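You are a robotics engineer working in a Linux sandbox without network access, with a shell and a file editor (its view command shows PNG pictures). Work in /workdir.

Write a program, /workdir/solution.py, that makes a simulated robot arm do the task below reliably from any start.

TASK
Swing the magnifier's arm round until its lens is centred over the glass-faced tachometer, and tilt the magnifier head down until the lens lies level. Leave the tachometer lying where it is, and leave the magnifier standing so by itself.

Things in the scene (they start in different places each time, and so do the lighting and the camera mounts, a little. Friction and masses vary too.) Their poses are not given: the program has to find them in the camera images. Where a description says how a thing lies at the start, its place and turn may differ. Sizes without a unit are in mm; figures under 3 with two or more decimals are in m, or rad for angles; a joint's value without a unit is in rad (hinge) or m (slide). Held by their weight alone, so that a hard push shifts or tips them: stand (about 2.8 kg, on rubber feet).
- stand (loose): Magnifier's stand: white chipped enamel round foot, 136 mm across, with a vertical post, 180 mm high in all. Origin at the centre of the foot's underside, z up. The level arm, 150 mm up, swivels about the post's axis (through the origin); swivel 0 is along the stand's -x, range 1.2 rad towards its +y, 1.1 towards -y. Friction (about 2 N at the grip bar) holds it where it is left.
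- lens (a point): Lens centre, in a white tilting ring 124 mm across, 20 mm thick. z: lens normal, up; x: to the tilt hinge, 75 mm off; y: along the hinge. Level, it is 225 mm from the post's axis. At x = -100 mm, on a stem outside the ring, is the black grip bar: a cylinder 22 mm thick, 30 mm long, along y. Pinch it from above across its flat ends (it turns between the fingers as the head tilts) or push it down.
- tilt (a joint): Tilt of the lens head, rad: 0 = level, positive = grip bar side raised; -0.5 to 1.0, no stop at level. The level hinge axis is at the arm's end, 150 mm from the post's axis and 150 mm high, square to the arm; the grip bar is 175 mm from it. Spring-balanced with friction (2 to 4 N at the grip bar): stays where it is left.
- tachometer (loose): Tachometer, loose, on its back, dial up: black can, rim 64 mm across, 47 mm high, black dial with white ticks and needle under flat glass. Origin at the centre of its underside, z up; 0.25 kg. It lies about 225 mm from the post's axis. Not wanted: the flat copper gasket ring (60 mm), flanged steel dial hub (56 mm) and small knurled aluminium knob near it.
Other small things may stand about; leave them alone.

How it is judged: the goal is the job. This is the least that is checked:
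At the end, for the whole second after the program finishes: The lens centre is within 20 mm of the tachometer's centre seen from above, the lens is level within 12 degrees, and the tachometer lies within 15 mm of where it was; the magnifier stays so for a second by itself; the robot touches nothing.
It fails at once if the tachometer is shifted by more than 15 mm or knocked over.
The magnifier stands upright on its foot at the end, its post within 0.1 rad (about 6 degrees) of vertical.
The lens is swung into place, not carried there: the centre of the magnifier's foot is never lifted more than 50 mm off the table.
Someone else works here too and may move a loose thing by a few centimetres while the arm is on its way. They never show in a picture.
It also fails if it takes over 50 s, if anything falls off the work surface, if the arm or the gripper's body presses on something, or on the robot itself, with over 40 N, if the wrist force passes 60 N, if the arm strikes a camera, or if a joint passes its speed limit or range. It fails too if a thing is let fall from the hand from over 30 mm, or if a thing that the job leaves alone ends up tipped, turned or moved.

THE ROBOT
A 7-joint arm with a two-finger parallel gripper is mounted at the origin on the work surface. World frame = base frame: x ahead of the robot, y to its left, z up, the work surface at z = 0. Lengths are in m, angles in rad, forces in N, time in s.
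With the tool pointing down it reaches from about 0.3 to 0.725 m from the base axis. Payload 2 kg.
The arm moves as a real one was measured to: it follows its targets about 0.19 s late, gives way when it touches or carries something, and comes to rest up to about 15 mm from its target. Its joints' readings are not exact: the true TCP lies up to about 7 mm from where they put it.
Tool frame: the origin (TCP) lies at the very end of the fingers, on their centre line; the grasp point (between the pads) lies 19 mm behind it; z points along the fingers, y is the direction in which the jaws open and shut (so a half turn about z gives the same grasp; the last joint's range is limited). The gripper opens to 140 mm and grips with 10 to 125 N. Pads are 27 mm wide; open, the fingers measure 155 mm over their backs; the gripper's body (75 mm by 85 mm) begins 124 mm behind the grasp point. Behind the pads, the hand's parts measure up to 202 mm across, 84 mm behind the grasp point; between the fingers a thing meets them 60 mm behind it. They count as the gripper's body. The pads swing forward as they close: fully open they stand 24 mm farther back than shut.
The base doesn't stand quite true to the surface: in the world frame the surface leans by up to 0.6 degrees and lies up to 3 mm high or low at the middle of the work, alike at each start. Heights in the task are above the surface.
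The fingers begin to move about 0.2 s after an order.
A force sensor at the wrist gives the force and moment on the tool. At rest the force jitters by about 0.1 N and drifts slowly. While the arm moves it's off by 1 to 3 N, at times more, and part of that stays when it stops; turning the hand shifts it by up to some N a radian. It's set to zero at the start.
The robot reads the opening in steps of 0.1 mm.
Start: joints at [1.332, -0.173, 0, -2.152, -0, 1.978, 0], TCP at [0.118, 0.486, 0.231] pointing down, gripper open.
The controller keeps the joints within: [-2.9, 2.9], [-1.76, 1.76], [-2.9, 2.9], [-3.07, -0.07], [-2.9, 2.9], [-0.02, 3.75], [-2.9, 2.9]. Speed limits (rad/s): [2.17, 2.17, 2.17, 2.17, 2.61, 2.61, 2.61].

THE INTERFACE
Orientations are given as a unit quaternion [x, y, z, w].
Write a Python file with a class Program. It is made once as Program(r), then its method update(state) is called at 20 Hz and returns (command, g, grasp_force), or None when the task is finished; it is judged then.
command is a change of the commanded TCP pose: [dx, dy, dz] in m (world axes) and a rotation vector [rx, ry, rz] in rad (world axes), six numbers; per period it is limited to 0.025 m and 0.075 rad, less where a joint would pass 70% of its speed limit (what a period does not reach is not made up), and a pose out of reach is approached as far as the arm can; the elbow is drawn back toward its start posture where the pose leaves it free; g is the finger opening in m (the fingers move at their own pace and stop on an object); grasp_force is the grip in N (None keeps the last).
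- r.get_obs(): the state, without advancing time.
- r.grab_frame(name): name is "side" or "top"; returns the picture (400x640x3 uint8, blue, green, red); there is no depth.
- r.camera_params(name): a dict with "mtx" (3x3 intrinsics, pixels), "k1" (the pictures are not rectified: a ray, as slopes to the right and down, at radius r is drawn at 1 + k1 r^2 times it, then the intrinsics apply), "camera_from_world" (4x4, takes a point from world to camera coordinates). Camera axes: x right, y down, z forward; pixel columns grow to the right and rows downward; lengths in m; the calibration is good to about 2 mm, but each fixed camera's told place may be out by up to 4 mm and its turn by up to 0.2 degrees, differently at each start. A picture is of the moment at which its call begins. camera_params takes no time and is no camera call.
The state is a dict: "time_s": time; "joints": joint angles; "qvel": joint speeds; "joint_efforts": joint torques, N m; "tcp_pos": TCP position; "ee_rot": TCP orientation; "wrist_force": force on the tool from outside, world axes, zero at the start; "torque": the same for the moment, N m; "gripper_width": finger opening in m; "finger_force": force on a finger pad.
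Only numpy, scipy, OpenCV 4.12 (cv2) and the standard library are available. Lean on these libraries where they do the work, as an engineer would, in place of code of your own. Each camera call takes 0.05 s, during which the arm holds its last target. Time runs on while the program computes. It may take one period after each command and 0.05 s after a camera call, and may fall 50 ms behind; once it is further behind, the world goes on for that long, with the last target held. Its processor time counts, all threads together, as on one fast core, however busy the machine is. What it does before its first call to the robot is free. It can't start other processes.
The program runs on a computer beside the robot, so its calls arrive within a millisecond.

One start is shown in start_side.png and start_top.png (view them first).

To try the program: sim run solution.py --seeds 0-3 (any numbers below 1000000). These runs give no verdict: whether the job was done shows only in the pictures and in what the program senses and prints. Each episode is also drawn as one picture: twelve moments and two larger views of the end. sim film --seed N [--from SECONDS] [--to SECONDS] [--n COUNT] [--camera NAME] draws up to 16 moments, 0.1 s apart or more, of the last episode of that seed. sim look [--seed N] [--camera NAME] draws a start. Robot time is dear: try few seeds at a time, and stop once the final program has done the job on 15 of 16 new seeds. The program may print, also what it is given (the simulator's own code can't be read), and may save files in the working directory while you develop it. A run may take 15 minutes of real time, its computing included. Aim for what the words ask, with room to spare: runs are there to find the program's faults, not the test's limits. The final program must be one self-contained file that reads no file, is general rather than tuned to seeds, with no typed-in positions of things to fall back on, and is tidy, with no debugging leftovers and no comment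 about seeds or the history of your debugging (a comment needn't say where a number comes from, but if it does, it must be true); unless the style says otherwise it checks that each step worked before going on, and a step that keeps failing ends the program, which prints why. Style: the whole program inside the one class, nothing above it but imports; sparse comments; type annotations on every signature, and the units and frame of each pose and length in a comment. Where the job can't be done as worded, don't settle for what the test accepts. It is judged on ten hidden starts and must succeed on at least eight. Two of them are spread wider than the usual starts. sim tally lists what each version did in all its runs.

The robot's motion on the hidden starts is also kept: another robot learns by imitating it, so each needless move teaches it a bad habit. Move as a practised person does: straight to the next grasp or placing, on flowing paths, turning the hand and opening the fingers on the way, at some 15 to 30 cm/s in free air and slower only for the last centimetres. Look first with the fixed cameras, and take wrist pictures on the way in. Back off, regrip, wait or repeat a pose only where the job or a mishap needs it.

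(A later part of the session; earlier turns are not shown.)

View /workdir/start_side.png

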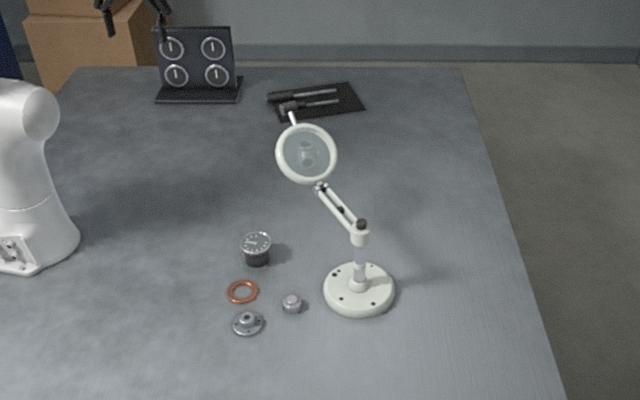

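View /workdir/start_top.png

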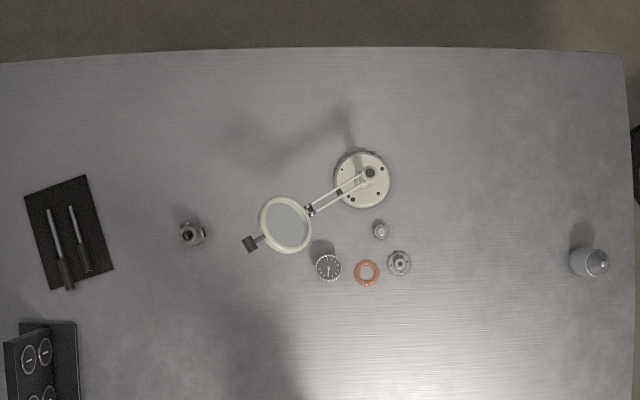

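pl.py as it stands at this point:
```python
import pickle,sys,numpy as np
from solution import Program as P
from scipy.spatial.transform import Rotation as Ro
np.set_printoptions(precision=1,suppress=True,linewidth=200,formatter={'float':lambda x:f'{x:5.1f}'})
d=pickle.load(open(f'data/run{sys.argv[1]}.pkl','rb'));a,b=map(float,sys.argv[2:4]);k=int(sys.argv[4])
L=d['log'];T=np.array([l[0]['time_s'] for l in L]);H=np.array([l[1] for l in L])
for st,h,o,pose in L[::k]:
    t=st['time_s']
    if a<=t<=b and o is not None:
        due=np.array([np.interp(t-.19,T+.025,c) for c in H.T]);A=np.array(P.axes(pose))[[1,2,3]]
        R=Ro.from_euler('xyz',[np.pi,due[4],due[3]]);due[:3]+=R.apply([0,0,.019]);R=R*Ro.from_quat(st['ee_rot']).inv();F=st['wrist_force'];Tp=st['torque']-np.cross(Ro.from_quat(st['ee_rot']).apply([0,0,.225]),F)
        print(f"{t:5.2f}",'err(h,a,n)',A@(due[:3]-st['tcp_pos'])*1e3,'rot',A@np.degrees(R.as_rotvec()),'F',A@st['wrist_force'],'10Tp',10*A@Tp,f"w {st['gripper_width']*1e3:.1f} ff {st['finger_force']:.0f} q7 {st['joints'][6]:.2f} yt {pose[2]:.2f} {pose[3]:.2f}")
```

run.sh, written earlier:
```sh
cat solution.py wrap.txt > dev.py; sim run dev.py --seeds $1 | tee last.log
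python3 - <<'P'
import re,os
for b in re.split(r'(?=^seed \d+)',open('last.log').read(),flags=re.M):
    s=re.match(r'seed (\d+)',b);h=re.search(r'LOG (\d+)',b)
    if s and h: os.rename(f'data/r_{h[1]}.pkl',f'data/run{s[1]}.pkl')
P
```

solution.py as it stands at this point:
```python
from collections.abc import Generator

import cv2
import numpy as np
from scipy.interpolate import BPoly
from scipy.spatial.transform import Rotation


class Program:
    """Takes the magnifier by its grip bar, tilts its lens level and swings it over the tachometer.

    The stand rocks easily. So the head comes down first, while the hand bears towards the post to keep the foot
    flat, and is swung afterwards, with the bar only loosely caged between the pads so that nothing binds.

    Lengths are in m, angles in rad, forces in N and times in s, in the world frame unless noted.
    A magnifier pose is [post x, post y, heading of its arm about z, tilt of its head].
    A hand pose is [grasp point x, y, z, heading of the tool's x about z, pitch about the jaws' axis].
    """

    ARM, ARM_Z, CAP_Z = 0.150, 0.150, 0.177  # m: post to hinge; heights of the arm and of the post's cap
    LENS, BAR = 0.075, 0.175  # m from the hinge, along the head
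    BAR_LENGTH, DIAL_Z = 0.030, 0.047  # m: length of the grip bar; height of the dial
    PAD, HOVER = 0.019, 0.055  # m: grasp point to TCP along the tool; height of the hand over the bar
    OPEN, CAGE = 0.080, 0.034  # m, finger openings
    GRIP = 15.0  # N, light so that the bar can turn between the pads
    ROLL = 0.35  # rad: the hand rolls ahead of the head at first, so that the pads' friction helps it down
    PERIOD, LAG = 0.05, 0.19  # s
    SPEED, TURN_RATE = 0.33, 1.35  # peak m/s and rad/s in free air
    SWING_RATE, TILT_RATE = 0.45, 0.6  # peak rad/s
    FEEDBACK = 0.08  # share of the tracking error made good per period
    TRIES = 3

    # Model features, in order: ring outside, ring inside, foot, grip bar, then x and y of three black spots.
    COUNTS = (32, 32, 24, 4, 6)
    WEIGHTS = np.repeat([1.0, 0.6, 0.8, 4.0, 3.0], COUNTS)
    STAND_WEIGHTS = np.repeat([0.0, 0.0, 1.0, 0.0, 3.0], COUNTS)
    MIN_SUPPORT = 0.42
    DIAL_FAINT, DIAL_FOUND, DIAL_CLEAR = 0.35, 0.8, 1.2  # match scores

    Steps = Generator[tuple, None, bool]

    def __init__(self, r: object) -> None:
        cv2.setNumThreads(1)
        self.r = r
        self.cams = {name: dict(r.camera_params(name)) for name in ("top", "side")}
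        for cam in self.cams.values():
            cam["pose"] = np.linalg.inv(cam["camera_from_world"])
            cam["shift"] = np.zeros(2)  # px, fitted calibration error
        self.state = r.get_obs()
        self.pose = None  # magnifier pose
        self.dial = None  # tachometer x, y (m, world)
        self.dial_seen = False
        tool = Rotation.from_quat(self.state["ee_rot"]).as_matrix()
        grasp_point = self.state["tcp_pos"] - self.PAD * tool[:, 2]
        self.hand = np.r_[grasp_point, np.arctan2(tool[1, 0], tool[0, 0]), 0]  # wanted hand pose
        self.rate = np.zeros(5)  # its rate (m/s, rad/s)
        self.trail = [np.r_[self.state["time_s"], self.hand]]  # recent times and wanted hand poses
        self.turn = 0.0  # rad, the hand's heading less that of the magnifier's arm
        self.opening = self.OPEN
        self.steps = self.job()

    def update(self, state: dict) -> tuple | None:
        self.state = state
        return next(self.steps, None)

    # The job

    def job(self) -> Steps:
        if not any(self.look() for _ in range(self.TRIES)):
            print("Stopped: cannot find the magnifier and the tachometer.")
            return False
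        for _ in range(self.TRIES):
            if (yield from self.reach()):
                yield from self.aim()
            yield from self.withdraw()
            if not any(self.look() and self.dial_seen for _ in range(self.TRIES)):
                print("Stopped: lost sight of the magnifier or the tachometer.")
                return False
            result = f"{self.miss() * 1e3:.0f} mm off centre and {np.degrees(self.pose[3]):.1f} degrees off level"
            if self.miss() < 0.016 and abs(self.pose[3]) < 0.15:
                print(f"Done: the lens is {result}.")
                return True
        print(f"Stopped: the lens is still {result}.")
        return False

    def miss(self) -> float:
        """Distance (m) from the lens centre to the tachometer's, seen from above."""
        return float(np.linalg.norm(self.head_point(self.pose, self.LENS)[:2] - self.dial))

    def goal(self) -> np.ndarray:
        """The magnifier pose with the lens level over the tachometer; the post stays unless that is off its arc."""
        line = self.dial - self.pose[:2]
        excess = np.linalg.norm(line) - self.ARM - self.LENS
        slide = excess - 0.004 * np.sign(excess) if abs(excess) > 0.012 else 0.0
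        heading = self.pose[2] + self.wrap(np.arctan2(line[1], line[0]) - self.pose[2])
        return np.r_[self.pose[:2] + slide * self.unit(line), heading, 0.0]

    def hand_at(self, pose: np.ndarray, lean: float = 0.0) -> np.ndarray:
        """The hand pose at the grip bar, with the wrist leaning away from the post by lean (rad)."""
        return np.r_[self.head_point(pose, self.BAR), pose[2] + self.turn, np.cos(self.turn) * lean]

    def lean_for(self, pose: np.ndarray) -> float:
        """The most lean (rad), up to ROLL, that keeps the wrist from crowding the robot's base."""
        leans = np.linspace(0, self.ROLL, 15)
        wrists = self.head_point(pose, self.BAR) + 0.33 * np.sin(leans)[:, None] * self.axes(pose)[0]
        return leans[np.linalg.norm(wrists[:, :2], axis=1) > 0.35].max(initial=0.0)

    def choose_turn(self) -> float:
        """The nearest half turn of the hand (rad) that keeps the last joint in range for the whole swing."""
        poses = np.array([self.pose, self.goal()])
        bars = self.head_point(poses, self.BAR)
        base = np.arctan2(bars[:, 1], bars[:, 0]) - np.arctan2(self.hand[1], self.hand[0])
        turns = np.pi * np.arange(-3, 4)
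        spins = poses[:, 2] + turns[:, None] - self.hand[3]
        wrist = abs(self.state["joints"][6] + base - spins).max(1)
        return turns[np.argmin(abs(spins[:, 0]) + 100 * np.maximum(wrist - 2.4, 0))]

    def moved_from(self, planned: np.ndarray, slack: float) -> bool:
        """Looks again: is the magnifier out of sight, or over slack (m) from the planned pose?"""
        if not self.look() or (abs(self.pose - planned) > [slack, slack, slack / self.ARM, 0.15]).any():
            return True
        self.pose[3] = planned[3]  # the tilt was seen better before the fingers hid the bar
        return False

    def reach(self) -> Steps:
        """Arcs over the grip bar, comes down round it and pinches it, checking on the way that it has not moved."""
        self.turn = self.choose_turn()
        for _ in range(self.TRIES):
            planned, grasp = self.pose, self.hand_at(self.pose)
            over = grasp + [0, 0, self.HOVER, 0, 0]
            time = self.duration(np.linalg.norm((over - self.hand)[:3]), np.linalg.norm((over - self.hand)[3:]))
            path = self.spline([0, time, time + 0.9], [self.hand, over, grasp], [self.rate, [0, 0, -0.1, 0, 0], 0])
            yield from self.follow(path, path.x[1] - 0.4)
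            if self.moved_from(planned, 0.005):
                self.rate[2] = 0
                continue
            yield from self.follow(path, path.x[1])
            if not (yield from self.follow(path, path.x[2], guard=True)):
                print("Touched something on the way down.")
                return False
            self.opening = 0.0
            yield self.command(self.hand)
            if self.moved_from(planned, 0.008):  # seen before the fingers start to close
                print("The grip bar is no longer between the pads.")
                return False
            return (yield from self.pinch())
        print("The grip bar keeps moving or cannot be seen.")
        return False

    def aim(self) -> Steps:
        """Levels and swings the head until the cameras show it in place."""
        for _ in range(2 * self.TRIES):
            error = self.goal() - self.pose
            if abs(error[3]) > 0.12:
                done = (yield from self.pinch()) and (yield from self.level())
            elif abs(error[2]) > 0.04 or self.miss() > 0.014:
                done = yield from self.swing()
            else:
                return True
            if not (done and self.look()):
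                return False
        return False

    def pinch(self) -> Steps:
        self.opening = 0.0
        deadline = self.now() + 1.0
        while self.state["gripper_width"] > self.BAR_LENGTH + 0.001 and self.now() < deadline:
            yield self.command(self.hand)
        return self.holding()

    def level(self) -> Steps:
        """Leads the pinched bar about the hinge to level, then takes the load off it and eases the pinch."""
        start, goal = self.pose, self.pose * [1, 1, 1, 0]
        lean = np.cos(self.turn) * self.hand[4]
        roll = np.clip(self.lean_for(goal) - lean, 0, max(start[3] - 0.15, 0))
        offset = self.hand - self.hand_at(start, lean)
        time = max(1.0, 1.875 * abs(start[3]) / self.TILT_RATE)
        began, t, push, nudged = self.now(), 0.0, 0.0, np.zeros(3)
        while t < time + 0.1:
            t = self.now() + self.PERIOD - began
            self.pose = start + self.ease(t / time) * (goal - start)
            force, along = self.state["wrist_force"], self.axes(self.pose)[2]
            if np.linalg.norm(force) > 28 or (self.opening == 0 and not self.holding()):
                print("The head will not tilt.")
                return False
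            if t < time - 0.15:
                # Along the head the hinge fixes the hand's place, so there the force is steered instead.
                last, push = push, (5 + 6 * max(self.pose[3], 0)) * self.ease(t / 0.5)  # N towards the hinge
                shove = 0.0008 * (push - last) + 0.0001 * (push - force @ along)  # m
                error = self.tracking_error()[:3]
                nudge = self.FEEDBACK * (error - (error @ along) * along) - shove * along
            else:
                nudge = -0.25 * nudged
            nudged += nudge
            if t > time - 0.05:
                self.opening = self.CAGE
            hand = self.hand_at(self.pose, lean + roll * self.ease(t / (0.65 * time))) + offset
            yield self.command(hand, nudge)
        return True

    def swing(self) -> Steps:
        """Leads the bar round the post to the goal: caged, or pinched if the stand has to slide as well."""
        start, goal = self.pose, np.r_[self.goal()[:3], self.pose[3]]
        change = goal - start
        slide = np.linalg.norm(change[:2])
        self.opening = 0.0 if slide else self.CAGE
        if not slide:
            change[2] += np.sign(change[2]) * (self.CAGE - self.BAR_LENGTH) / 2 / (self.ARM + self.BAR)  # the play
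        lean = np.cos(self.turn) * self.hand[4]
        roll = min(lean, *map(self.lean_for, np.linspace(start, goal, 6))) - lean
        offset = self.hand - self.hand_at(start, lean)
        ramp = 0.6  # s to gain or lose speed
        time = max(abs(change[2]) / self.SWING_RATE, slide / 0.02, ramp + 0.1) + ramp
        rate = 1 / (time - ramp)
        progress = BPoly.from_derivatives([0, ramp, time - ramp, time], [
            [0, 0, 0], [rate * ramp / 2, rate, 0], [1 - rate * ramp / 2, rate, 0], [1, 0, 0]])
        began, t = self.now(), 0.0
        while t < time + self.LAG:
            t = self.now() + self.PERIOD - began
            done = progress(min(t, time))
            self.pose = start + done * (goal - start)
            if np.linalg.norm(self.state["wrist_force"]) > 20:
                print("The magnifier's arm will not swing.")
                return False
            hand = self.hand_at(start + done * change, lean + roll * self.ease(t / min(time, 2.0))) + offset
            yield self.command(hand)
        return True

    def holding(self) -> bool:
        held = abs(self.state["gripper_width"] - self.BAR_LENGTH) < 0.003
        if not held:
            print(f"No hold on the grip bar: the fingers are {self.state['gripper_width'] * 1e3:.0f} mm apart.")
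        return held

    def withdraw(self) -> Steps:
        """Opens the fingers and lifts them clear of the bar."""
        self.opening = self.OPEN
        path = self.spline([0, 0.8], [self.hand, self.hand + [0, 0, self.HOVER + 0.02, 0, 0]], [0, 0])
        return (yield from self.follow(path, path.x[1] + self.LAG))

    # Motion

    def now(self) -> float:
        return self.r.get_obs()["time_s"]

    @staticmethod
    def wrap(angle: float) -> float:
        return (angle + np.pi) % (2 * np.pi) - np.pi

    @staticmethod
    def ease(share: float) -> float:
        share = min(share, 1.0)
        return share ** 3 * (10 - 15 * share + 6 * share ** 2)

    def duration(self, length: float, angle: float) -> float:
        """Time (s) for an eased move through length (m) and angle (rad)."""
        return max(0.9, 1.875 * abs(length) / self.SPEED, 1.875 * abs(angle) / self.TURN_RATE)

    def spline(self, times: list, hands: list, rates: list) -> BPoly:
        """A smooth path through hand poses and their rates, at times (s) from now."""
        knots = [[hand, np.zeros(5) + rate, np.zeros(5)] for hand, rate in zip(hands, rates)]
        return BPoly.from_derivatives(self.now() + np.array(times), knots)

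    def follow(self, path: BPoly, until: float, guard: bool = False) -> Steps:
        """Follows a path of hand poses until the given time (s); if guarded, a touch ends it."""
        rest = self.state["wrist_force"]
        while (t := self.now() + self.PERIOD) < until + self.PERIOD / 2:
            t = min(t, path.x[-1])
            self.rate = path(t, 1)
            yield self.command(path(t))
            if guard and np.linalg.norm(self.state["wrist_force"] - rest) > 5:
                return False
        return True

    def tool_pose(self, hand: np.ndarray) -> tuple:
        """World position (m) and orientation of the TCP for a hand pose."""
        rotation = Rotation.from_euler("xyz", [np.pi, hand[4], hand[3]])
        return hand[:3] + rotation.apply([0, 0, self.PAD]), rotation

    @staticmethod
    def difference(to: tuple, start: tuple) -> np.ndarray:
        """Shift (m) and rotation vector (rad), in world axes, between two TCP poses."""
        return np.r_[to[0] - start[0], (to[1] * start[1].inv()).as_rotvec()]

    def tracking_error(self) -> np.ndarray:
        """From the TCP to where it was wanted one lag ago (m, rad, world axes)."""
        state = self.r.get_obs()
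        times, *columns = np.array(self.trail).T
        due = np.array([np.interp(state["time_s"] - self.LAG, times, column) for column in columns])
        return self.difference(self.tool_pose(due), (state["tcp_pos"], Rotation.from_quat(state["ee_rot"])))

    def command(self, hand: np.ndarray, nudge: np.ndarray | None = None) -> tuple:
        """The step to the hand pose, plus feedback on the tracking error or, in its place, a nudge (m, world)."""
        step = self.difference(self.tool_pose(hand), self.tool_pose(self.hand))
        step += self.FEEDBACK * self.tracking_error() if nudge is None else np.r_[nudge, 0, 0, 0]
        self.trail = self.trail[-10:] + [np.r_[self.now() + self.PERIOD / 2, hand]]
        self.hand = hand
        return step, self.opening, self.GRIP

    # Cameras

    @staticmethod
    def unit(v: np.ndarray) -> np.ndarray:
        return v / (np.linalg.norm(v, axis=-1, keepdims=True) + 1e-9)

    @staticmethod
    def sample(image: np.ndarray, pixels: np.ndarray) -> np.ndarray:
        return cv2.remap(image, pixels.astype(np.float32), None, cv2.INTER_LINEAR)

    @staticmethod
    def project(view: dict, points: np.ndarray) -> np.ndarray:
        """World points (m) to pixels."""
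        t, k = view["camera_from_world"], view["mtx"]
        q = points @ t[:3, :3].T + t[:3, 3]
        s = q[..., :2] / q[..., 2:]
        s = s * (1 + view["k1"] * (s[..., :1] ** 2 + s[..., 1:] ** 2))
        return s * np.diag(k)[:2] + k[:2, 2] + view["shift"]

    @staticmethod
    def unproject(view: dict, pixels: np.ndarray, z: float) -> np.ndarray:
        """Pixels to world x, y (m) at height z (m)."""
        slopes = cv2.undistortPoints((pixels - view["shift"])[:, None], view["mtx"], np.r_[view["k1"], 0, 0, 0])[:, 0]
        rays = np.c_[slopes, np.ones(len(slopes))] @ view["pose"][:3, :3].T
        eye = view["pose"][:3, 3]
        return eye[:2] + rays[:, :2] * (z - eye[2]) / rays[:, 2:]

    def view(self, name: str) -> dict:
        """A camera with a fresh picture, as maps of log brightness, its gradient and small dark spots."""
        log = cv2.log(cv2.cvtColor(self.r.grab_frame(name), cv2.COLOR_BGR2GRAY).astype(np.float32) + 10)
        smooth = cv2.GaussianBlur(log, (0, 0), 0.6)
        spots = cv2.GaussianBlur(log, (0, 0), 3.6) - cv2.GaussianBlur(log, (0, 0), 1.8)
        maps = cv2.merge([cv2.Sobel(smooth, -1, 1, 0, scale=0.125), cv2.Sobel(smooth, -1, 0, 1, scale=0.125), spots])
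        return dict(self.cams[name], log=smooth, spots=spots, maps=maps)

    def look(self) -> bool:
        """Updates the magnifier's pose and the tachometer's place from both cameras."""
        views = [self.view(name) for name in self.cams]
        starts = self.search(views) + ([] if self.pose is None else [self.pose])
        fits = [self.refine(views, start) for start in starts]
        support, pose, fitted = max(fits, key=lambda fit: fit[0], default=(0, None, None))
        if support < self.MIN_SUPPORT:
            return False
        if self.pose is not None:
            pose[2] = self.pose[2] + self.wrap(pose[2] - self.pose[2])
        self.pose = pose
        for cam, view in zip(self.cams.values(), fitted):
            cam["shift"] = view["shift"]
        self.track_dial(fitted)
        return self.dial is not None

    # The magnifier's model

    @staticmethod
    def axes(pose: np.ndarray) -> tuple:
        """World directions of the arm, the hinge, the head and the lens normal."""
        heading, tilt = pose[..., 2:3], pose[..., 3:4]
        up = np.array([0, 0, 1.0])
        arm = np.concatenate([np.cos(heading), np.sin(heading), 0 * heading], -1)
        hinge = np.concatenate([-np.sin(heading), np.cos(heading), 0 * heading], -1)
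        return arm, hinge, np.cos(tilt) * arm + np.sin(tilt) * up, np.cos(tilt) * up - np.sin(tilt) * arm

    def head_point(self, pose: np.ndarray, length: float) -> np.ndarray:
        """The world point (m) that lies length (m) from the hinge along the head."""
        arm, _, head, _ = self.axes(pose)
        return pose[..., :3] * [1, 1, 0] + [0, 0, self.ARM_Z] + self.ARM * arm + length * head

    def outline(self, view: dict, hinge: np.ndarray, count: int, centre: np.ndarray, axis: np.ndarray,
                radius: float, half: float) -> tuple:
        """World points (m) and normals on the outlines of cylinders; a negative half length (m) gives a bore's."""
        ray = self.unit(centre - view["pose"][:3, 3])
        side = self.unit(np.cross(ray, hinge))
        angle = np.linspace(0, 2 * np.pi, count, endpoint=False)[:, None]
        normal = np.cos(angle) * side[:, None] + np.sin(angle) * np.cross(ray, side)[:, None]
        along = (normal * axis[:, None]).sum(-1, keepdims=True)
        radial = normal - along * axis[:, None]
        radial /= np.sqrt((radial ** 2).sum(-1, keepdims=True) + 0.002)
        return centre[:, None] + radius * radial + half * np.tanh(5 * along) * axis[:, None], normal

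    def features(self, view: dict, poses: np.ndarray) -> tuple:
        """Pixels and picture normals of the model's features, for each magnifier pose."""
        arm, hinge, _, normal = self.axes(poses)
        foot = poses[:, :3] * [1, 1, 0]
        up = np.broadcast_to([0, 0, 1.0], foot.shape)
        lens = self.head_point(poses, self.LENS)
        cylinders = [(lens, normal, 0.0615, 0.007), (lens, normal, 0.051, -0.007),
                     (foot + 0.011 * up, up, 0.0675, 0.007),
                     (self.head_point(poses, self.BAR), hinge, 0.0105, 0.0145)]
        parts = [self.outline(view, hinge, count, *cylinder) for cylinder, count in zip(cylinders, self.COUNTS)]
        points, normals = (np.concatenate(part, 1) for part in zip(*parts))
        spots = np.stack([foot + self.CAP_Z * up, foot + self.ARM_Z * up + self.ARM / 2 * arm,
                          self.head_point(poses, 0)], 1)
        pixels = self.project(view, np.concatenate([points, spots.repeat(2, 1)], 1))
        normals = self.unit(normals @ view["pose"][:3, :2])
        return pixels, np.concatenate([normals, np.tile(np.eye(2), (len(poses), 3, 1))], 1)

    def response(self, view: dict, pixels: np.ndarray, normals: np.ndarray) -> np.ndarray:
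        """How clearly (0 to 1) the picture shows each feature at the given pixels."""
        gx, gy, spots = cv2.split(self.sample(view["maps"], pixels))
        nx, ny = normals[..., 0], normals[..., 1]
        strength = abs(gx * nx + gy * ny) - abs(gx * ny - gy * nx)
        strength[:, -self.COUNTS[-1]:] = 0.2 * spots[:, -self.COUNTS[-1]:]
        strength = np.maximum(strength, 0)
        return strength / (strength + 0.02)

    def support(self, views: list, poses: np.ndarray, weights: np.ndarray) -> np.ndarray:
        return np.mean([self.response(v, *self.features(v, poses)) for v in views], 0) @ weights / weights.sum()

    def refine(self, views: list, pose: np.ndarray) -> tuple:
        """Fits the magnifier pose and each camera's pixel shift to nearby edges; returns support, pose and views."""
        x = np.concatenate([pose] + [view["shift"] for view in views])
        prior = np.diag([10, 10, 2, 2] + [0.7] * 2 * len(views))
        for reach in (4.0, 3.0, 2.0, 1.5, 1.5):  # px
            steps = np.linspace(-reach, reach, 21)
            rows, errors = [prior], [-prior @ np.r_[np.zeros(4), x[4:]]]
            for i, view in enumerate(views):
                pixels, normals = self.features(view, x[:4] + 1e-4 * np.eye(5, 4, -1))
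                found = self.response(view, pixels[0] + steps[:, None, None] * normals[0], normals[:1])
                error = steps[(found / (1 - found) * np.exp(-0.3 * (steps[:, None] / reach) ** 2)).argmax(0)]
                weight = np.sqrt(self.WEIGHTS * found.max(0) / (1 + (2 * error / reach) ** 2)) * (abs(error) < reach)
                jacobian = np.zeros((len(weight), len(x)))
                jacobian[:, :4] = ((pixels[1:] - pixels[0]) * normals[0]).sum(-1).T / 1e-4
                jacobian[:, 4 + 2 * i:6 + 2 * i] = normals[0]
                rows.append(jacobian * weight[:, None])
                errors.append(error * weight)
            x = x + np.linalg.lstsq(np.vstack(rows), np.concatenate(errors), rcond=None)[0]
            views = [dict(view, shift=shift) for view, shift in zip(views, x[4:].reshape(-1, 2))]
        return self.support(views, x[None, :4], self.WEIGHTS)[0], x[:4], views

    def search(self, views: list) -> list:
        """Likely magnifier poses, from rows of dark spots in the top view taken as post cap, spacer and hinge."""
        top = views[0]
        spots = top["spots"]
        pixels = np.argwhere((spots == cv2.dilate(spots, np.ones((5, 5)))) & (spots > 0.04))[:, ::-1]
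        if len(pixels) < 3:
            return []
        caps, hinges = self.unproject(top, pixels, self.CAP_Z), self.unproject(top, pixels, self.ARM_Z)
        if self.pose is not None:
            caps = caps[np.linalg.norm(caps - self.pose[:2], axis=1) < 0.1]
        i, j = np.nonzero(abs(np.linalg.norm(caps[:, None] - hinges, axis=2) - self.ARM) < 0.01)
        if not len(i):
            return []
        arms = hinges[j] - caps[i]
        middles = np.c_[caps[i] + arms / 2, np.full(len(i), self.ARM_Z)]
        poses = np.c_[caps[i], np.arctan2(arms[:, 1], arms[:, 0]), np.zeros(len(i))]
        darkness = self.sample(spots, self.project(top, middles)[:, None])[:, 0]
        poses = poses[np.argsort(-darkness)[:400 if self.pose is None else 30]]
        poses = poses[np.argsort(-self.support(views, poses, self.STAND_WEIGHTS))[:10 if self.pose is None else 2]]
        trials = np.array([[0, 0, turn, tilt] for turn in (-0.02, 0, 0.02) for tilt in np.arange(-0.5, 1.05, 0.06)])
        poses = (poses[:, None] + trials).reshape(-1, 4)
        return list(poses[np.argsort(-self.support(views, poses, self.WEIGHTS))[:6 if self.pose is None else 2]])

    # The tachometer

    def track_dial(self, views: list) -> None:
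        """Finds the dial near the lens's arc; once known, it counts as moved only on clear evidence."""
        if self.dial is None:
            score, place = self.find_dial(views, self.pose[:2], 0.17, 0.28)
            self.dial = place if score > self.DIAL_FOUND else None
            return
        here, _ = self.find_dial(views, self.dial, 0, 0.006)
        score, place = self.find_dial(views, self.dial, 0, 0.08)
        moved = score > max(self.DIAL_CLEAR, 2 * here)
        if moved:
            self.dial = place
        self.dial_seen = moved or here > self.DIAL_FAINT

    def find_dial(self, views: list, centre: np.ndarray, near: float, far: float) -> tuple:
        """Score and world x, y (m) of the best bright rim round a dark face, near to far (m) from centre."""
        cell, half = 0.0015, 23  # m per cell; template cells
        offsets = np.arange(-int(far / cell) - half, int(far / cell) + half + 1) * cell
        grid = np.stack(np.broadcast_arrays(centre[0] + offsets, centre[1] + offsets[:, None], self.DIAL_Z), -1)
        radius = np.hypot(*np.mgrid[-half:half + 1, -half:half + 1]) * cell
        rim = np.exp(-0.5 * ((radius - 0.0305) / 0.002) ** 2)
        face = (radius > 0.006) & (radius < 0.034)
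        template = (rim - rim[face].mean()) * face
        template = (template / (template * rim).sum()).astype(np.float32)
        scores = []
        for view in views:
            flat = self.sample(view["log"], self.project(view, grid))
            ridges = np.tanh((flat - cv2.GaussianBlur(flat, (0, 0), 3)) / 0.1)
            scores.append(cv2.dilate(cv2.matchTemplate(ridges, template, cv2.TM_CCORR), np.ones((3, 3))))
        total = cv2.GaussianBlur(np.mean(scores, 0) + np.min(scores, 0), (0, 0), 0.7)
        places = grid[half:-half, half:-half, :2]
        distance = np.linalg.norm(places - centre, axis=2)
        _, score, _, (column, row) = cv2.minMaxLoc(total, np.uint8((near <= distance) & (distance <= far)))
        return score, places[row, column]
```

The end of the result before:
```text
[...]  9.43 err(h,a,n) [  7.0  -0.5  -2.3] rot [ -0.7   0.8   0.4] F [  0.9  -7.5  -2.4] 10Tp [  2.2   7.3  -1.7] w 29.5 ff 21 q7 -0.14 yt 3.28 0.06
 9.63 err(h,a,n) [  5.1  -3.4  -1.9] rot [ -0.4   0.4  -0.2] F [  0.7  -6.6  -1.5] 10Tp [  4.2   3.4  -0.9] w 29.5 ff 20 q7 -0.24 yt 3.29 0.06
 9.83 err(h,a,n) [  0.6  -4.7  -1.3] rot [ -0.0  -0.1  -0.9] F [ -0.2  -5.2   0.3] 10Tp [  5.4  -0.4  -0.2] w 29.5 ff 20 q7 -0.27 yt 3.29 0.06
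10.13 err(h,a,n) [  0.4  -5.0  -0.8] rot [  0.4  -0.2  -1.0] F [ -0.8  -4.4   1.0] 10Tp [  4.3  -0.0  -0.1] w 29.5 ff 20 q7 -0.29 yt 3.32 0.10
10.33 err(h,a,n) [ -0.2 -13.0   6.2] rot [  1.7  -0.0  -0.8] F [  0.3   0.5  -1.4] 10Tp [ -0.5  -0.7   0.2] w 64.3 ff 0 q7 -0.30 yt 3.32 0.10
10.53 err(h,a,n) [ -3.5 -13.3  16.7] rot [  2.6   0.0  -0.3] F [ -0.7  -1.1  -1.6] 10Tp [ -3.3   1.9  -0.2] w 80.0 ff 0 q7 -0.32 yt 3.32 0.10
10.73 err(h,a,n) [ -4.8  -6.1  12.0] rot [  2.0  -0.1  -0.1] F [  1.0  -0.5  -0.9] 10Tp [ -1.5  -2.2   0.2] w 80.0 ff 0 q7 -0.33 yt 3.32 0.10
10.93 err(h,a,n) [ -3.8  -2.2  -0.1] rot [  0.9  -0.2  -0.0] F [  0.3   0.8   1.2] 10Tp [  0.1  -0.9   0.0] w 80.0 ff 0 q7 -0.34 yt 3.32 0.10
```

```bash
cd /workdir; cat > fr.py <<'E'
import pickle,sys,numpy as np,cv2
from solution import Program as P
out=[]
for a in sys.argv[1:]:
    s,k=map(int,a.split(':'));d=pickle.load(open(f'data/run{s}.pkl','rb'));k%=len(d['looks']);F=dict(d['frames'][2*k:2*k+2])
    class R:
        def get_obs(s): return d['log'][0][0]
        def camera_params(s,n): return d['cams'][n]
        def grab_frame(s,n): return F[n]
    p=P(R());p.pose=d['looks'][k][2];p.look();p.look();pose=p.pose;col=[];print(s,pose)
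    for n,im in F.items():
        v=p.cams[n];px=p.features(v,pose[None])[0][0];c=p.project(v,p.head_point(pose,.03))-[105,80];z=3
        o=cv2.warpAffine(im,np.array([[z,0,-c[0]*z],[0,z,-c[1]*z]],float),(630,500),flags=2)
        for q in px: cv2.circle(o,tuple(np.int32((q-c)*z*16)),16,(0,0,255),-1,cv2.LINE_AA,4)
        cv2.circle(o,tuple(np.int32((p.project(v,p.head_point(pose*[1,1,1,0],.175))-c)*z)),3,(0,255,0),-1)
        col.append(o)
    out.append(np.vstack(col))
cv2.imwrite('pics/z1.png',np.hstack(out))
E
python3 fr.py 3:-1 6:-1 5:-1
```

View /workdir/pics/z1.png

```text
3 [ 0.65253446 -0.03010498  3.66788558  0.04742871]
6 [ 0.68420535 -0.06297019  3.31633633  0.1246601 ]
5 [ 0.70712914 -0.02179517  3.49114819  0.04492822]
```

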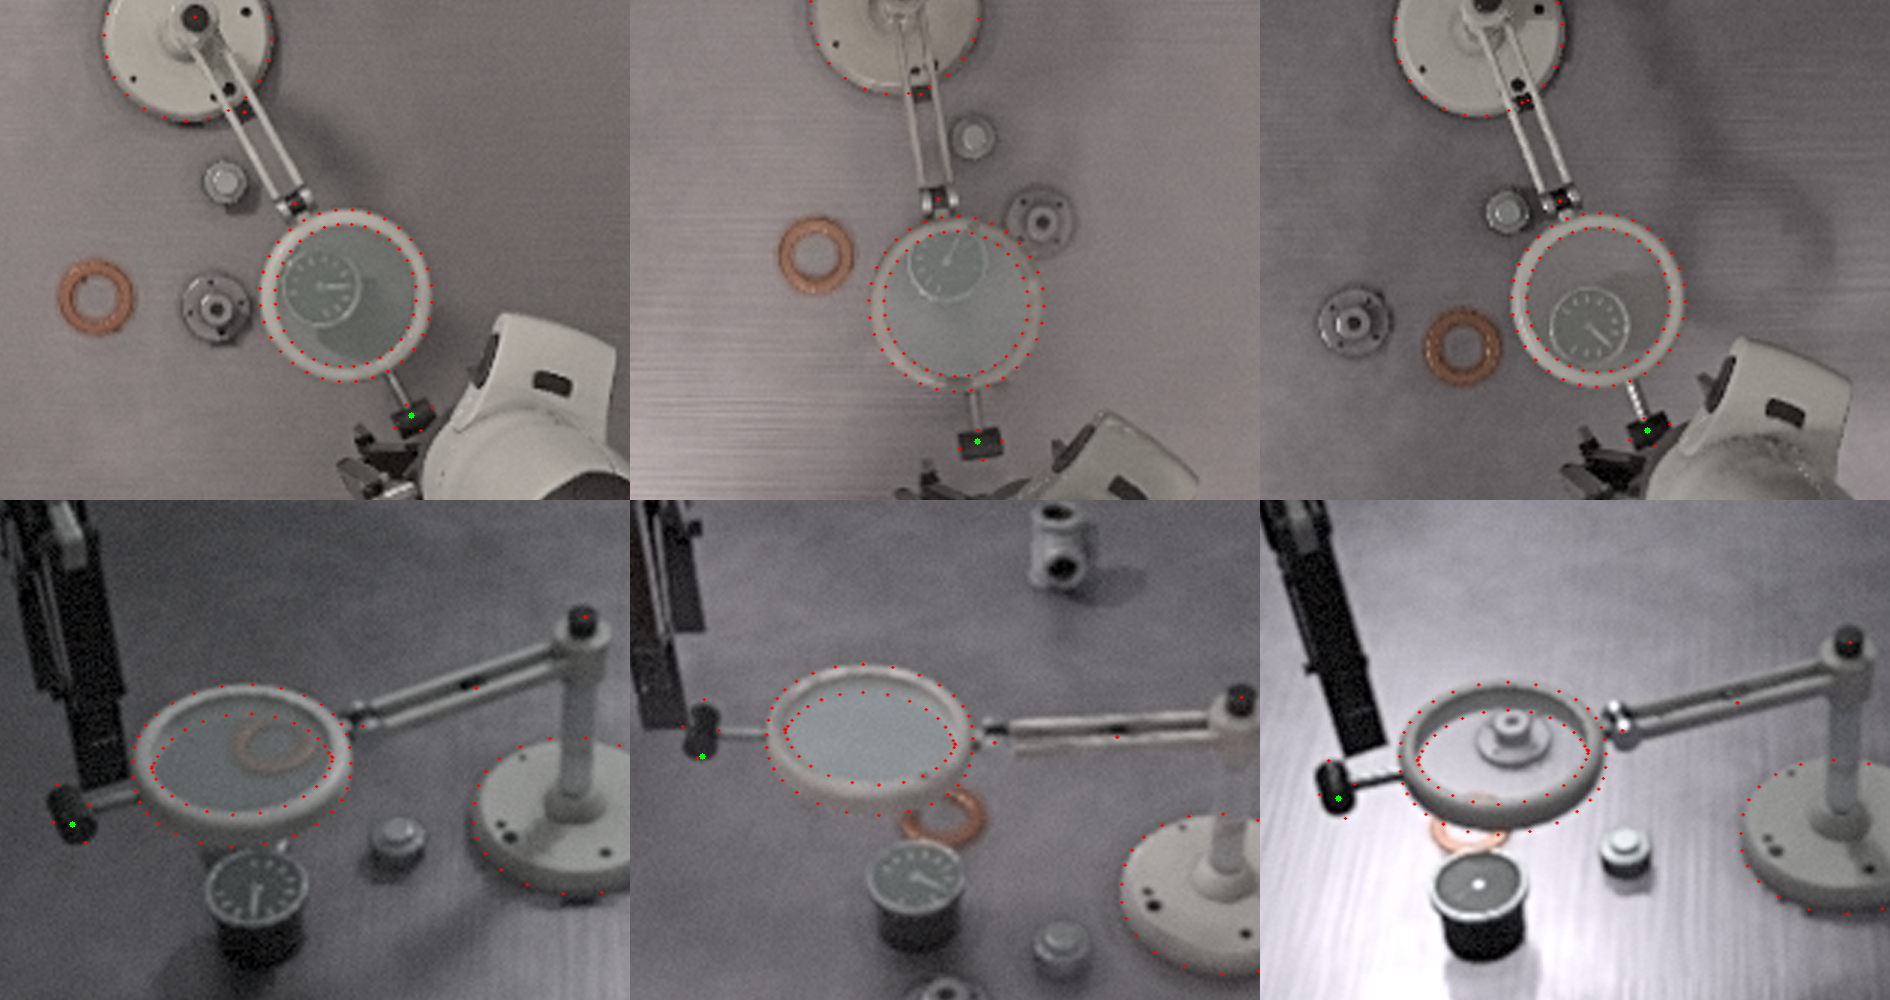

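```bash
cd /workdir; python3 - <<'E'
s=open('solution.py').read()
def rep(a,b):
    global s
    assert a in s,a
    s=s.replace(a,b)
rep("    PERIOD, LAG","    GIVE = 0.05  # rad of tilt lost as the robot gives way under the hinge's friction\n    PERIOD, LAG")
rep("start, goal = self.pose, self.pose * [1, 1, 1, 0]","start, goal = self.pose, np.r_[self.pose[:3], -self.GIVE * np.sign(self.pose[3])]")
rep("""            yield self.command(hand, nudge)
""","""            yield self.command(hand, nudge)
        self.pose[3] = 0.0
""")
open('solution.py','w').write(s)
E
bash run.sh 100-107 | grep -v -e LOG -e drawn
```

```text
seed 100: ran (12.17 s, 0.17 s of it while the program computed)
  peaks (forces smoothed over 0.04 s; joint_speed as a share of its limit): {'wrist_N': 6.52, 'joint_speed': 0.38}
  printed:
    0.00-0.28 True pose [ 0.776 -0.129  1.997  0.601] dial [ 0.575 -0.031] R 0.223 sup [0.72, 0.72, 0.72, 0.72, 0.71, 0.71] ds [2.17]
    3.52-3.62 True pose [ 0.776 -0.129  1.998  0.592] dial [ 0.575 -0.031] R 0.224 sup [0.63, 0.64, 0.63] ds [2.02, 2.02]
    4.88-4.97 True pose [ 0.776 -0.129  1.998  0.595] dial [ 0.575 -0.031] R 0.224 sup [0.61, 0.62, 0.62] ds [2.03, 2.03]
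    7.28-7.38 True pose [ 0.776 -0.129  2.028 -0.066] dial [ 0.575 -0.031] R 0.224 sup [0.59, 0.64, 0.57] ds [1.97, 1.96]
    9.68-9.78 True pose [ 0.774 -0.133  2.694 -0.064] dial [ 0.575 -0.031] R 0.224 sup [0.66, 0.64, 0.67] ds [1.03, 1.03]
    10.78-10.88 True pose [ 0.774 -0.133  2.701 -0.06 ] dial [ 0.575 -0.031] R 0.224 sup [0.71, 0.71, 0.71] ds [1.26, 1.26]
    Done: the lens is 8 mm off centre and -3.4 degrees off level.
seed 101: ran (11.19 s, 0.19 s of it while the program computed)
  peaks (forces smoothed over 0.04 s; joint_speed as a share of its limit): {'wrist_N': 8.35, 'joint_speed': 0.47}
  printed:
    0.00-0.29 True pose [ 0.812 -0.025  2.734  0.543] dial [ 0.592 -0.045] R 0.221 sup [0.71, 0.71, 0.71, 0.71, 0.72, 0.71] ds [2.14]
    3.14-3.24 True pose [ 0.812 -0.025  2.731  0.538] dial [ 0.592 -0.045] R 0.221 sup [0.64, 0.62, 0.63] ds [2.14, 2.14]
    4.49-4.59 True pose [ 0.812 -0.025  2.733  0.537] dial [ 0.592 -0.045] R 0.221 sup [0.56, 0.63, 0.62] ds [2.14, 2.14]
    6.69-6.79 True pose [ 0.812 -0.024  2.744  0.006] dial [ 0.592 -0.045] R 0.221 sup [0.72, 0.69, 0.71] ds [2.12, 2.12]
    8.69-8.79 True pose [ 0.811 -0.028  3.225 -0.015] dial [ 0.592 -0.045] R 0.220 sup [0.68, 0.68, 0.69] ds [1.44, 1.44]
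    9.79-9.89 True pose [ 0.811 -0.029  3.221  0.009] dial [ 0.592 -0.045] R 0.220 sup [0.67, 0.67, 0.68] ds [1.47, 1.46]
    Done: the lens is 6 mm off centre and 0.5 degrees off level.
seed 102: ran (11.12 s, 0.17 s of it while the program computed)
  peaks (forces smoothed over 0.04 s; joint_speed as a share of its limit): {'wrist_N': 6.55, 'joint_speed': 0.45}
  printed:
    0.00-0.28 True pose [ 0.681 -0.073  2.463  0.628] dial [ 0.464 -0.031] R 0.222 sup [0.68, 0.68, 0.68, 0.69, 0.69, 0.68] ds [1.54]
    2.77-2.88 True pose [ 0.681 -0.074  2.456  0.63 ] dial [ 0.464 -0.031] R 0.221 sup [0.64, 0.63, 0.64] ds [1.39, 1.39]
    4.12-4.22 True pose [ 0.68  -0.074  2.459  0.637] dial [ 0.464 -0.031] R 0.221 sup [0.6, 0.58, 0.61] ds [1.4, 1.4]
    6.62-6.72 True pose [ 0.68  -0.073  2.468  0.002] dial [ 0.464 -0.031] R 0.220 sup [0.7, 0.67, 0.7] ds [1.5, 1.5]
    8.62-8.72 True pose [ 0.678 -0.075  2.931 -0.028] dial [ 0.464 -0.031] R 0.219 sup [0.66, 0.67, 0.66] ds [0.99, 0.99]
    9.72-9.82 True pose [ 0.678 -0.075  2.93  -0.01 ] dial [ 0.464 -0.031] R 0.219 sup [0.7, 0.7, 0.7] ds [1.03, 1.03]
    Done: the lens is 6 mm off centre and -0.6 degrees off level.
seed 103: ran (12.17 s, 0.17 s of it while the program computed)
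  peaks (forces smoothed over 0.04 s; joint_speed as a share of its limit): {'wrist_N': 7.2, 'joint_speed': 0.39}
  printed:
    0.00-0.28 True pose [ 0.741 -0.192  2.015  0.736] dial [ 0.565 -0.045] R 0.229 sup [0.64, 0.58, 0.61, 0.65, 0.52, 0.6] ds [1.93]
    3.62-3.73 True pose [ 0.741 -0.193  2.021  0.727] dial [ 0.565 -0.045] R 0.229 sup [0.63, 0.64, 0.67] ds [1.99, 2.0]
    4.97-5.08 True pose [ 0.741 -0.191  2.023  0.748] dial [ 0.565 -0.045] R 0.228 sup [0.63, 0.63, 0.63] ds [2.04, 2.05]
    7.83-7.92 True pose [ 0.741 -0.191  2.043  0.012] dial [ 0.565 -0.045] R 0.228 sup [0.6, 0.62, 0.61] ds [1.95, 1.95]
    9.68-9.78 True pose [ 0.739 -0.195  2.452 -0.006] dial [ 0.565 -0.045] R 0.230 sup [0.58, 0.54, 0.59] ds [1.09, 1.09]
    10.78-10.88 True pose [ 0.738 -0.195  2.45  -0.007] dial [ 0.565 -0.045] R 0.229 sup [0.59, 0.57, 0.59] ds [1.43, 1.44]
    Done: the lens is 7 mm off centre and -0.4 degrees off level.
seed 104: ran (13.54 s, 0.14 s of it while the program computed)
  peaks (forces smoothed over 0.04 s; joint_speed as a share of its limit): {'wrist_N': 7.14, 'joint_speed': 0.35}
  printed:
    0.00-0.24 True pose [ 0.729 -0.066  2.023  0.699] dial [ 0.51  -0.108] R 0.223 sup [0.75, 0.73, 0.75, 0.75, 0.74, 0.74] ds [2.24]
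    3.24-3.34 True pose [ 0.728 -0.066  2.026  0.727] dial [ 0.51  -0.108] R 0.223 sup [0.69, 0.69, 0.69] ds [2.2, 2.2]
    4.59-4.69 True pose [ 0.728 -0.065  2.029  0.768] dial [ 0.51  -0.108] R 0.223 sup [0.69, 0.64, 0.7] ds [2.23, 2.22]
    7.29-7.39 True pose [ 0.729 -0.065  2.058 -0.053] dial [ 0.51  -0.108] R 0.223 sup [0.75, 0.77, 0.76] ds [2.2, 2.2]
    11.04-11.14 True pose [ 0.72  -0.062  3.323 -0.02 ] dial [ 0.51  -0.108] R 0.215 sup [0.62, 0.64, 0.54] ds [1.61, 1.61]
    12.14-12.24 True pose [ 0.719 -0.061  3.326 -0.027] dial [ 0.51  -0.108] R 0.215 sup [0.65, 0.65, 0.65] ds [1.55, 1.55]
    Done: the lens is 13 mm off centre and -1.6 degrees off level.
seed 105: ran (13.92 s, 0.23 s of it while the program computed)
  peaks (forces smoothed over 0.04 s; joint_speed as a share of its limit): {'wrist_N': 6.78, 'joint_speed': 0.35}
  printed:
    0.00-0.33 True pose [0.73  0.063 2.214 0.722] dial [ 0.533 -0.046] R 0.225 sup [0.58, 0.63, 0.65, 0.61, 0.56, 0.51] ds [1.7]
    3.08-3.17 True pose [0.729 0.063 2.212 0.685] dial [ 0.533 -0.046] R 0.225 sup [0.63, 0.62, 0.62] ds [1.52, 1.52]
    4.42-4.53 True pose [0.728 0.063 2.195 0.629] dial [ 0.533 -0.046] R 0.223 sup [0.59, 0.57, 0.58] ds [1.38, 1.38]
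    7.22-7.33 True pose [ 0.729  0.064  2.192 -0.047] dial [ 0.533 -0.046] R 0.225 sup [0.6, 0.59, 0.59] ds [1.67, 1.67]
    11.43-11.53 True pose [ 0.727  0.062  3.638 -0.063] dial [ 0.533 -0.046] R 0.221 sup [0.65, 0.62, 0.68] ds [0.92, 0.92]
    12.53-12.62 True pose [ 0.726  0.061  3.636 -0.053] dial [ 0.533 -0.046] R 0.221 sup [0.64, 0.64, 0.72] ds [1.07, 1.07]
    Done: the lens is 5 mm off centre and -3.0 degrees off level.
seed 106: ran (13.53 s, 0.08 s of it while the program computed)
  peaks (forces smoothed over 0.04 s; joint_speed as a share of its limit): {'wrist_N': 5.29, 'joint_speed': 0.42}
  printed:
    0.00-0.18 True pose [ 0.697 -0.052  2.327  0.598] dial [ 0.471 -0.081] R 0.228 sup [0.73, 0.73, 0.73, 0.73, 0.73, 0.73] ds [2.52]
    2.78-2.88 True pose [ 0.698 -0.052  2.327  0.6  ] dial [ 0.471 -0.081] R 0.228 sup [0.69, 0.69, 0.69] ds [1.94, 1.94]
    4.13-4.23 True pose [ 0.698 -0.052  2.329  0.608] dial [ 0.471 -0.081] R 0.229 sup [0.67, 0.68, 0.67] ds [1.74, 1.74]
    6.53-6.63 True pose [ 0.698 -0.052  2.345 -0.028] dial [ 0.471 -0.081] R 0.229 sup [0.63, 0.65, 0.62] ds [2.49, 2.49]
    9.53-9.63 True pose [ 0.692 -0.055  3.254 -0.143] dial [ 0.471 -0.081] R 0.223 sup [0.57, 0.58, 0.57] ds [1.63, 1.63]
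    11.03-11.13 True pose [ 0.692 -0.056  3.259  0.028] dial [ 0.471 -0.081] R 0.222 sup [0.56, 0.54, 0.55] ds [1.62, 1.62]
    12.13-12.23 True pose [ 0.692 -0.054  3.268  0.087] dial [ 0.471 -0.081] R 0.222 sup [0.6, 0.6, 0.61] ds [1.62, 1.62]
    Done: the lens is 3 mm off centre and 5.0 degrees off level.
seed 107: ran (15.46 s, 0.16 s of it while the program computed)
  peaks (forces smoothed over 0.04 s; joint_speed as a share of its limit): {'wrist_N': 6.42, 'joint_speed': 0.38}
  printed:
    0.00-0.26 True pose [ 0.731 -0.055  1.963  0.663] dial [ 0.515 -0.128] R 0.228 sup [0.74, 0.74, 0.74, 0.75, 0.74, 0.74] ds [2.05]
    3.36-3.46 True pose [ 0.731 -0.054  1.97   0.696] dial [ 0.515 -0.128] R 0.228 sup [0.6, 0.57, 0.59] ds [2.09, 2.09]
    4.71-4.81 True pose [ 0.73  -0.055  1.953  0.615] dial [ 0.515 -0.128] R 0.227 sup [0.58, 0.59, 0.56] ds [2.05, 2.05]
    7.31-7.41 True pose [ 0.731 -0.055  1.991 -0.077] dial [ 0.515 -0.128] R 0.228 sup [0.63, 0.64, 0.58] ds [2.04, 2.04]
    11.51-11.61 True pose [ 0.722 -0.057  3.464 -0.128] dial [ 0.515 -0.128] R 0.219 sup [0.58, 0.58, 0.43] ds [0.44, 0.44]
    12.96-13.06 True pose [ 0.723 -0.056  3.48   0.016] dial [ 0.515 -0.128] R 0.220 sup [0.55, 0.57, 0.58] ds [0.62, 0.62]
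    14.06-14.16 True pose [ 0.722 -0.057  3.482  0.029] dial [ 0.515 -0.128] R 0.219 sup [0.66, 0.66, 0.66] ds [0.7, 0.7]
    Done: the lens is 6 mm off centre and 1.7 degrees off level.
8 run
```

```bash
cd /workdir; cat > t5.py <<'E'
import pickle,sys,numpy as np,cv2
from solution import Program as P
np.set_printoptions(precision=3,suppress=True,linewidth=190)
res=[]
for s in [3,5,6,8,100,101,102,103,104,105,106,107]:
    d=pickle.load(open(f'data/run{s}.pkl','rb'));n=len(d['looks']);F={}
    class R:
        def get_obs(s): return d['log'][0][0]
        def camera_params(s,n): return d['cams'][n]
        def grab_frame(s,n): return F[n]
    def est(k,w,dt=0):
        F.update(d['frames'][2*k:2*k+2]);p=P(R());p.WEIGHTS=np.repeat(w,p.COUNTS);p.pose=d['looks'][k][2]+[0,0,0,dt];p.dial=d['looks'][0][3];p.look();return p.pose[3]
    W=[1,.6,.8,4,3];ref=est(n-1,W);row=[est(n-2,w)-ref for w in(W,[1,.6,.8,0,3],[1,.6,.8,0,1],[1,.6,.8,1,1])]
    r0=est(0,W);row+=[est(2,w)-r0 for w in(W,[1,.6,.8,0,3],[1,.6,.8,0,1])]
    if s in(106,107): print('before relevel',[round(est(n-3,w),3) for w in(W,[1,.6,.8,0,3],[1,.6,.8,0,1])])
    print(s,round(ref,3),np.array(row));res.append(row)
print(np.mean(res,0),np.std(res,0))
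E
python3 t5.py; python3 pl.py 106 6.2 9.7 3
```

```text
3 0.047 [-0.036  0.001  0.009  0.009 -0.024 -0.007 -0.005]
5 0.056 [ 0.023  0.006  0.001  0.009 -0.029 -0.03  -0.007]
6 0.121 [-0.026 -0.012 -0.012 -0.01  -0.051 -0.054 -0.033]
8 0.038 [ 0.015 -0.017 -0.005  0.002 -0.001 -0.018 -0.   ]
100 -0.056 [ 0.004  0.017  0.019  0.012 -0.007 -0.044 -0.032]
101 0.009 [-0.026 -0.006 -0.008 -0.016 -0.003 -0.02  -0.009]
102 -0.012 [-0.01   0.004  0.007  0.007  0.003 -0.011 -0.011]
103 0.004 [ 0.009 -0.05   0.029  0.018 -0.005 -0.023 -0.007]
104 -0.032 [-0.003  0.008  0.007  0.005  0.078  0.005  0.02 ]
105 -0.06 [-0.004 -0.007  0.012  0.007 -0.085 -0.037 -0.023]
before relevel [np.float64(-0.071), np.float64(-0.052), np.float64(-0.051)]
106 0.081 [-0.008 -0.018 -0.015 -0.03   0.004 -0.005  0.008]
before relevel [np.float64(-0.124), np.float64(-0.092), np.float64(-0.085)]
107 0.034 [-0.01   0.009  0.014  0.007 -0.032 -0.048 -0.04 ]
[-0.006 -0.006  0.005  0.002 -0.013 -0.024 -0.012] [0.017 0.017 0.012 0.013 0.037 0.018 0.017]
 6.23 err(h,a,n) [  0.5  -0.1  -2.2] rot [  1.8   1.6  -1.6] F [ -1.9   1.4   3.7] 10Tp [-11.1   0.2   2.0] w 29.5 ff 16 q7 1.60 yt 2.33 -0.05
 6.38 err(h,a,n) [  0.6  -0.5   0.2] rot [  1.9   1.5  -1.6] F [ -1.7   0.8   3.1] 10Tp [ -7.7  -0.8   2.5] w 29.5 ff 15 q7 1.60 yt 2.33 -0.05
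 6.53 err(h,a,n) [  0.9  -0.8  -0.3] rot [  1.7   1.5  -1.6] F [ -0.4  -2.4   1.4] 10Tp [ -4.2   0.3   2.0] w 29.5 ff 15 q7 1.61 yt 2.35 -0.03
 6.78 err(h,a,n) [  2.2  -4.5   0.6] rot [  1.7   1.6  -1.3] F [ -0.2  -0.6   0.4] 10Tp [ -9.7   1.0  -0.2] w 34.0 ff 0 q7 1.63 yt 2.35 -0.03
 6.93 err(h,a,n) [  2.7  -5.3   1.2] rot [  1.6   1.6  -1.0] F [ -0.1  -0.2   0.4] 10Tp [ -8.9   0.2   0.1] w 34.0 ff 0 q7 1.63 yt 2.38 -0.03
 7.08 err(h,a,n) [  6.6  -5.3   3.0] rot [  1.3   1.3   0.1] F [ -0.2  -0.3   0.7] 10Tp [ -8.9  -0.7   0.2] w 34.0 ff 0 q7 1.63 yt 2.44 -0.03
 7.23 err(h,a,n) [ 12.6  -3.4   4.7] rot [  0.6   0.4   1.1] F [ -2.7   1.5   0.3] 10Tp [ -7.9  -1.7   0.4] w 34.0 ff 1 q7 1.60 yt 2.50 -0.03
 7.38 err(h,a,n) [ 14.4   2.4   4.8] rot [ -0.3  -0.7   1.3] F [ -4.0   0.6   1.2] 10Tp [-11.6   0.1  -0.5] w 34.0 ff 1 q7 1.51 yt 2.57 -0.03
 7.53 err(h,a,n) [  8.4   7.8   4.3] rot [ -0.8  -1.5   1.2] F [ -3.2   0.3   0.3] 10Tp [-10.8  -0.7  -0.4] w 34.0 ff 1 q7 1.38 yt 2.64 -0.03
 7.68 err(h,a,n) [ -0.6   8.7   3.2] rot [ -0.6  -1.8   1.2] F [ -2.1  -0.6  -0.4] 10Tp [ -9.1  -1.5  -0.4] w 34.0 ff 1 q7 1.23 yt 2.70 -0.03
 7.83 err(h,a,n) [ -5.8   8.2   1.6] rot [ -0.5  -1.4   1.0] F [ -1.1   0.2  -1.6] 10Tp [ -4.0  -2.9   0.3] w 34.0 ff 1 q7 1.06 yt 2.77 -0.03
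 7.98 err(h,a,n) [ -6.0   7.6   0.1] rot [ -0.9  -0.4   0.7] F [ -1.5  -0.4  -0.5] 10Tp [ -2.9  -1.8   0.1] w 34.0 ff 1 q7 0.90 yt 2.84 -0.03
 8.13 err(h,a,n) [ -5.7   5.5  -1.2] rot [ -0.9  -0.0   0.5] F [ -2.6  -2.0  -0.7] 10Tp [ -5.1   1.3  -0.4] w 34.0 ff 1 q7 0.75 yt 2.90 -0.03
 8.28 err(h,a,n) [ -4.7   2.9  -2.3] rot [ -0.8   0.2   0.3] F [ -2.2  -1.6  -0.7] 10Tp [ -3.3   0.6  -0.3] w 34.0 ff 1 q7 0.61 yt 2.97 -0.03
 8.43 err(h,a,n) [ -3.0   0.8  -2.7] rot [ -0.5   0.2   0.2] F [ -1.8  -2.4  -1.0] 10Tp [ -4.0   0.2  -0.3] w 34.0 ff 1 q7 0.48 yt 3.04 -0.03
 8.58 err(h,a,n) [ -0.3  -1.0  -2.4] rot [ -0.2   0.5   0.2] F [  0.8  -1.6  -0.9] 10Tp [ -2.3  -5.5  -0.1] w 34.0 ff 1 q7 0.36 yt 3.11 -0.03
 8.73 err(h,a,n) [  3.1  -2.7  -1.6] rot [  0.1   0.9   0.2] F [ -0.7  -1.9   0.8] 10Tp [ -3.7  -2.1   0.0] w 34.0 ff 1 q7 0.23 yt 3.17 -0.03
 8.88 err(h,a,n) [  6.8  -4.7  -0.1] rot [  0.2   1.3   0.2] F [ -1.8  -1.3   0.0] 10Tp [ -2.6   0.7  -0.3] w 34.0 ff 1 q7 0.11 yt 3.23 -0.03
 9.03 err(h,a,n) [  9.3  -6.4   0.1] rot [  0.1   1.6   0.3] F [ -0.6  -0.5  -0.1] 10Tp [ -0.6  -1.5  -0.1] w 34.0 ff 1 q7 -0.01 yt 3.26 -0.03
 9.18 err(h,a,n) [  9.0  -8.0  -0.9] rot [ -0.2   1.5   0.0] F [ -0.6  -1.1  -0.0] 10Tp [ -2.7  -1.4  -0.1] w 34.0 ff 1 q7 -0.10 yt 3.27 -0.03
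 9.33 err(h,a,n) [  5.3  -8.9  -1.3] rot [ -0.1   1.1  -0.4] F [ -1.4  -0.4  -1.0] 10Tp [ -1.2   0.0  -0.1] w 34.0 ff 1 q7 -0.14 yt 3.27 -0.03
 9.48 err(h,a,n) [  0.5  -9.1  -1.3] rot [  0.2   0.5  -0.9] F [ -0.5   0.2   1.2] 10Tp [ -4.6  -2.8   0.3] w 34.0 ff 1 q7 -0.16 yt 3.27 -0.03
```

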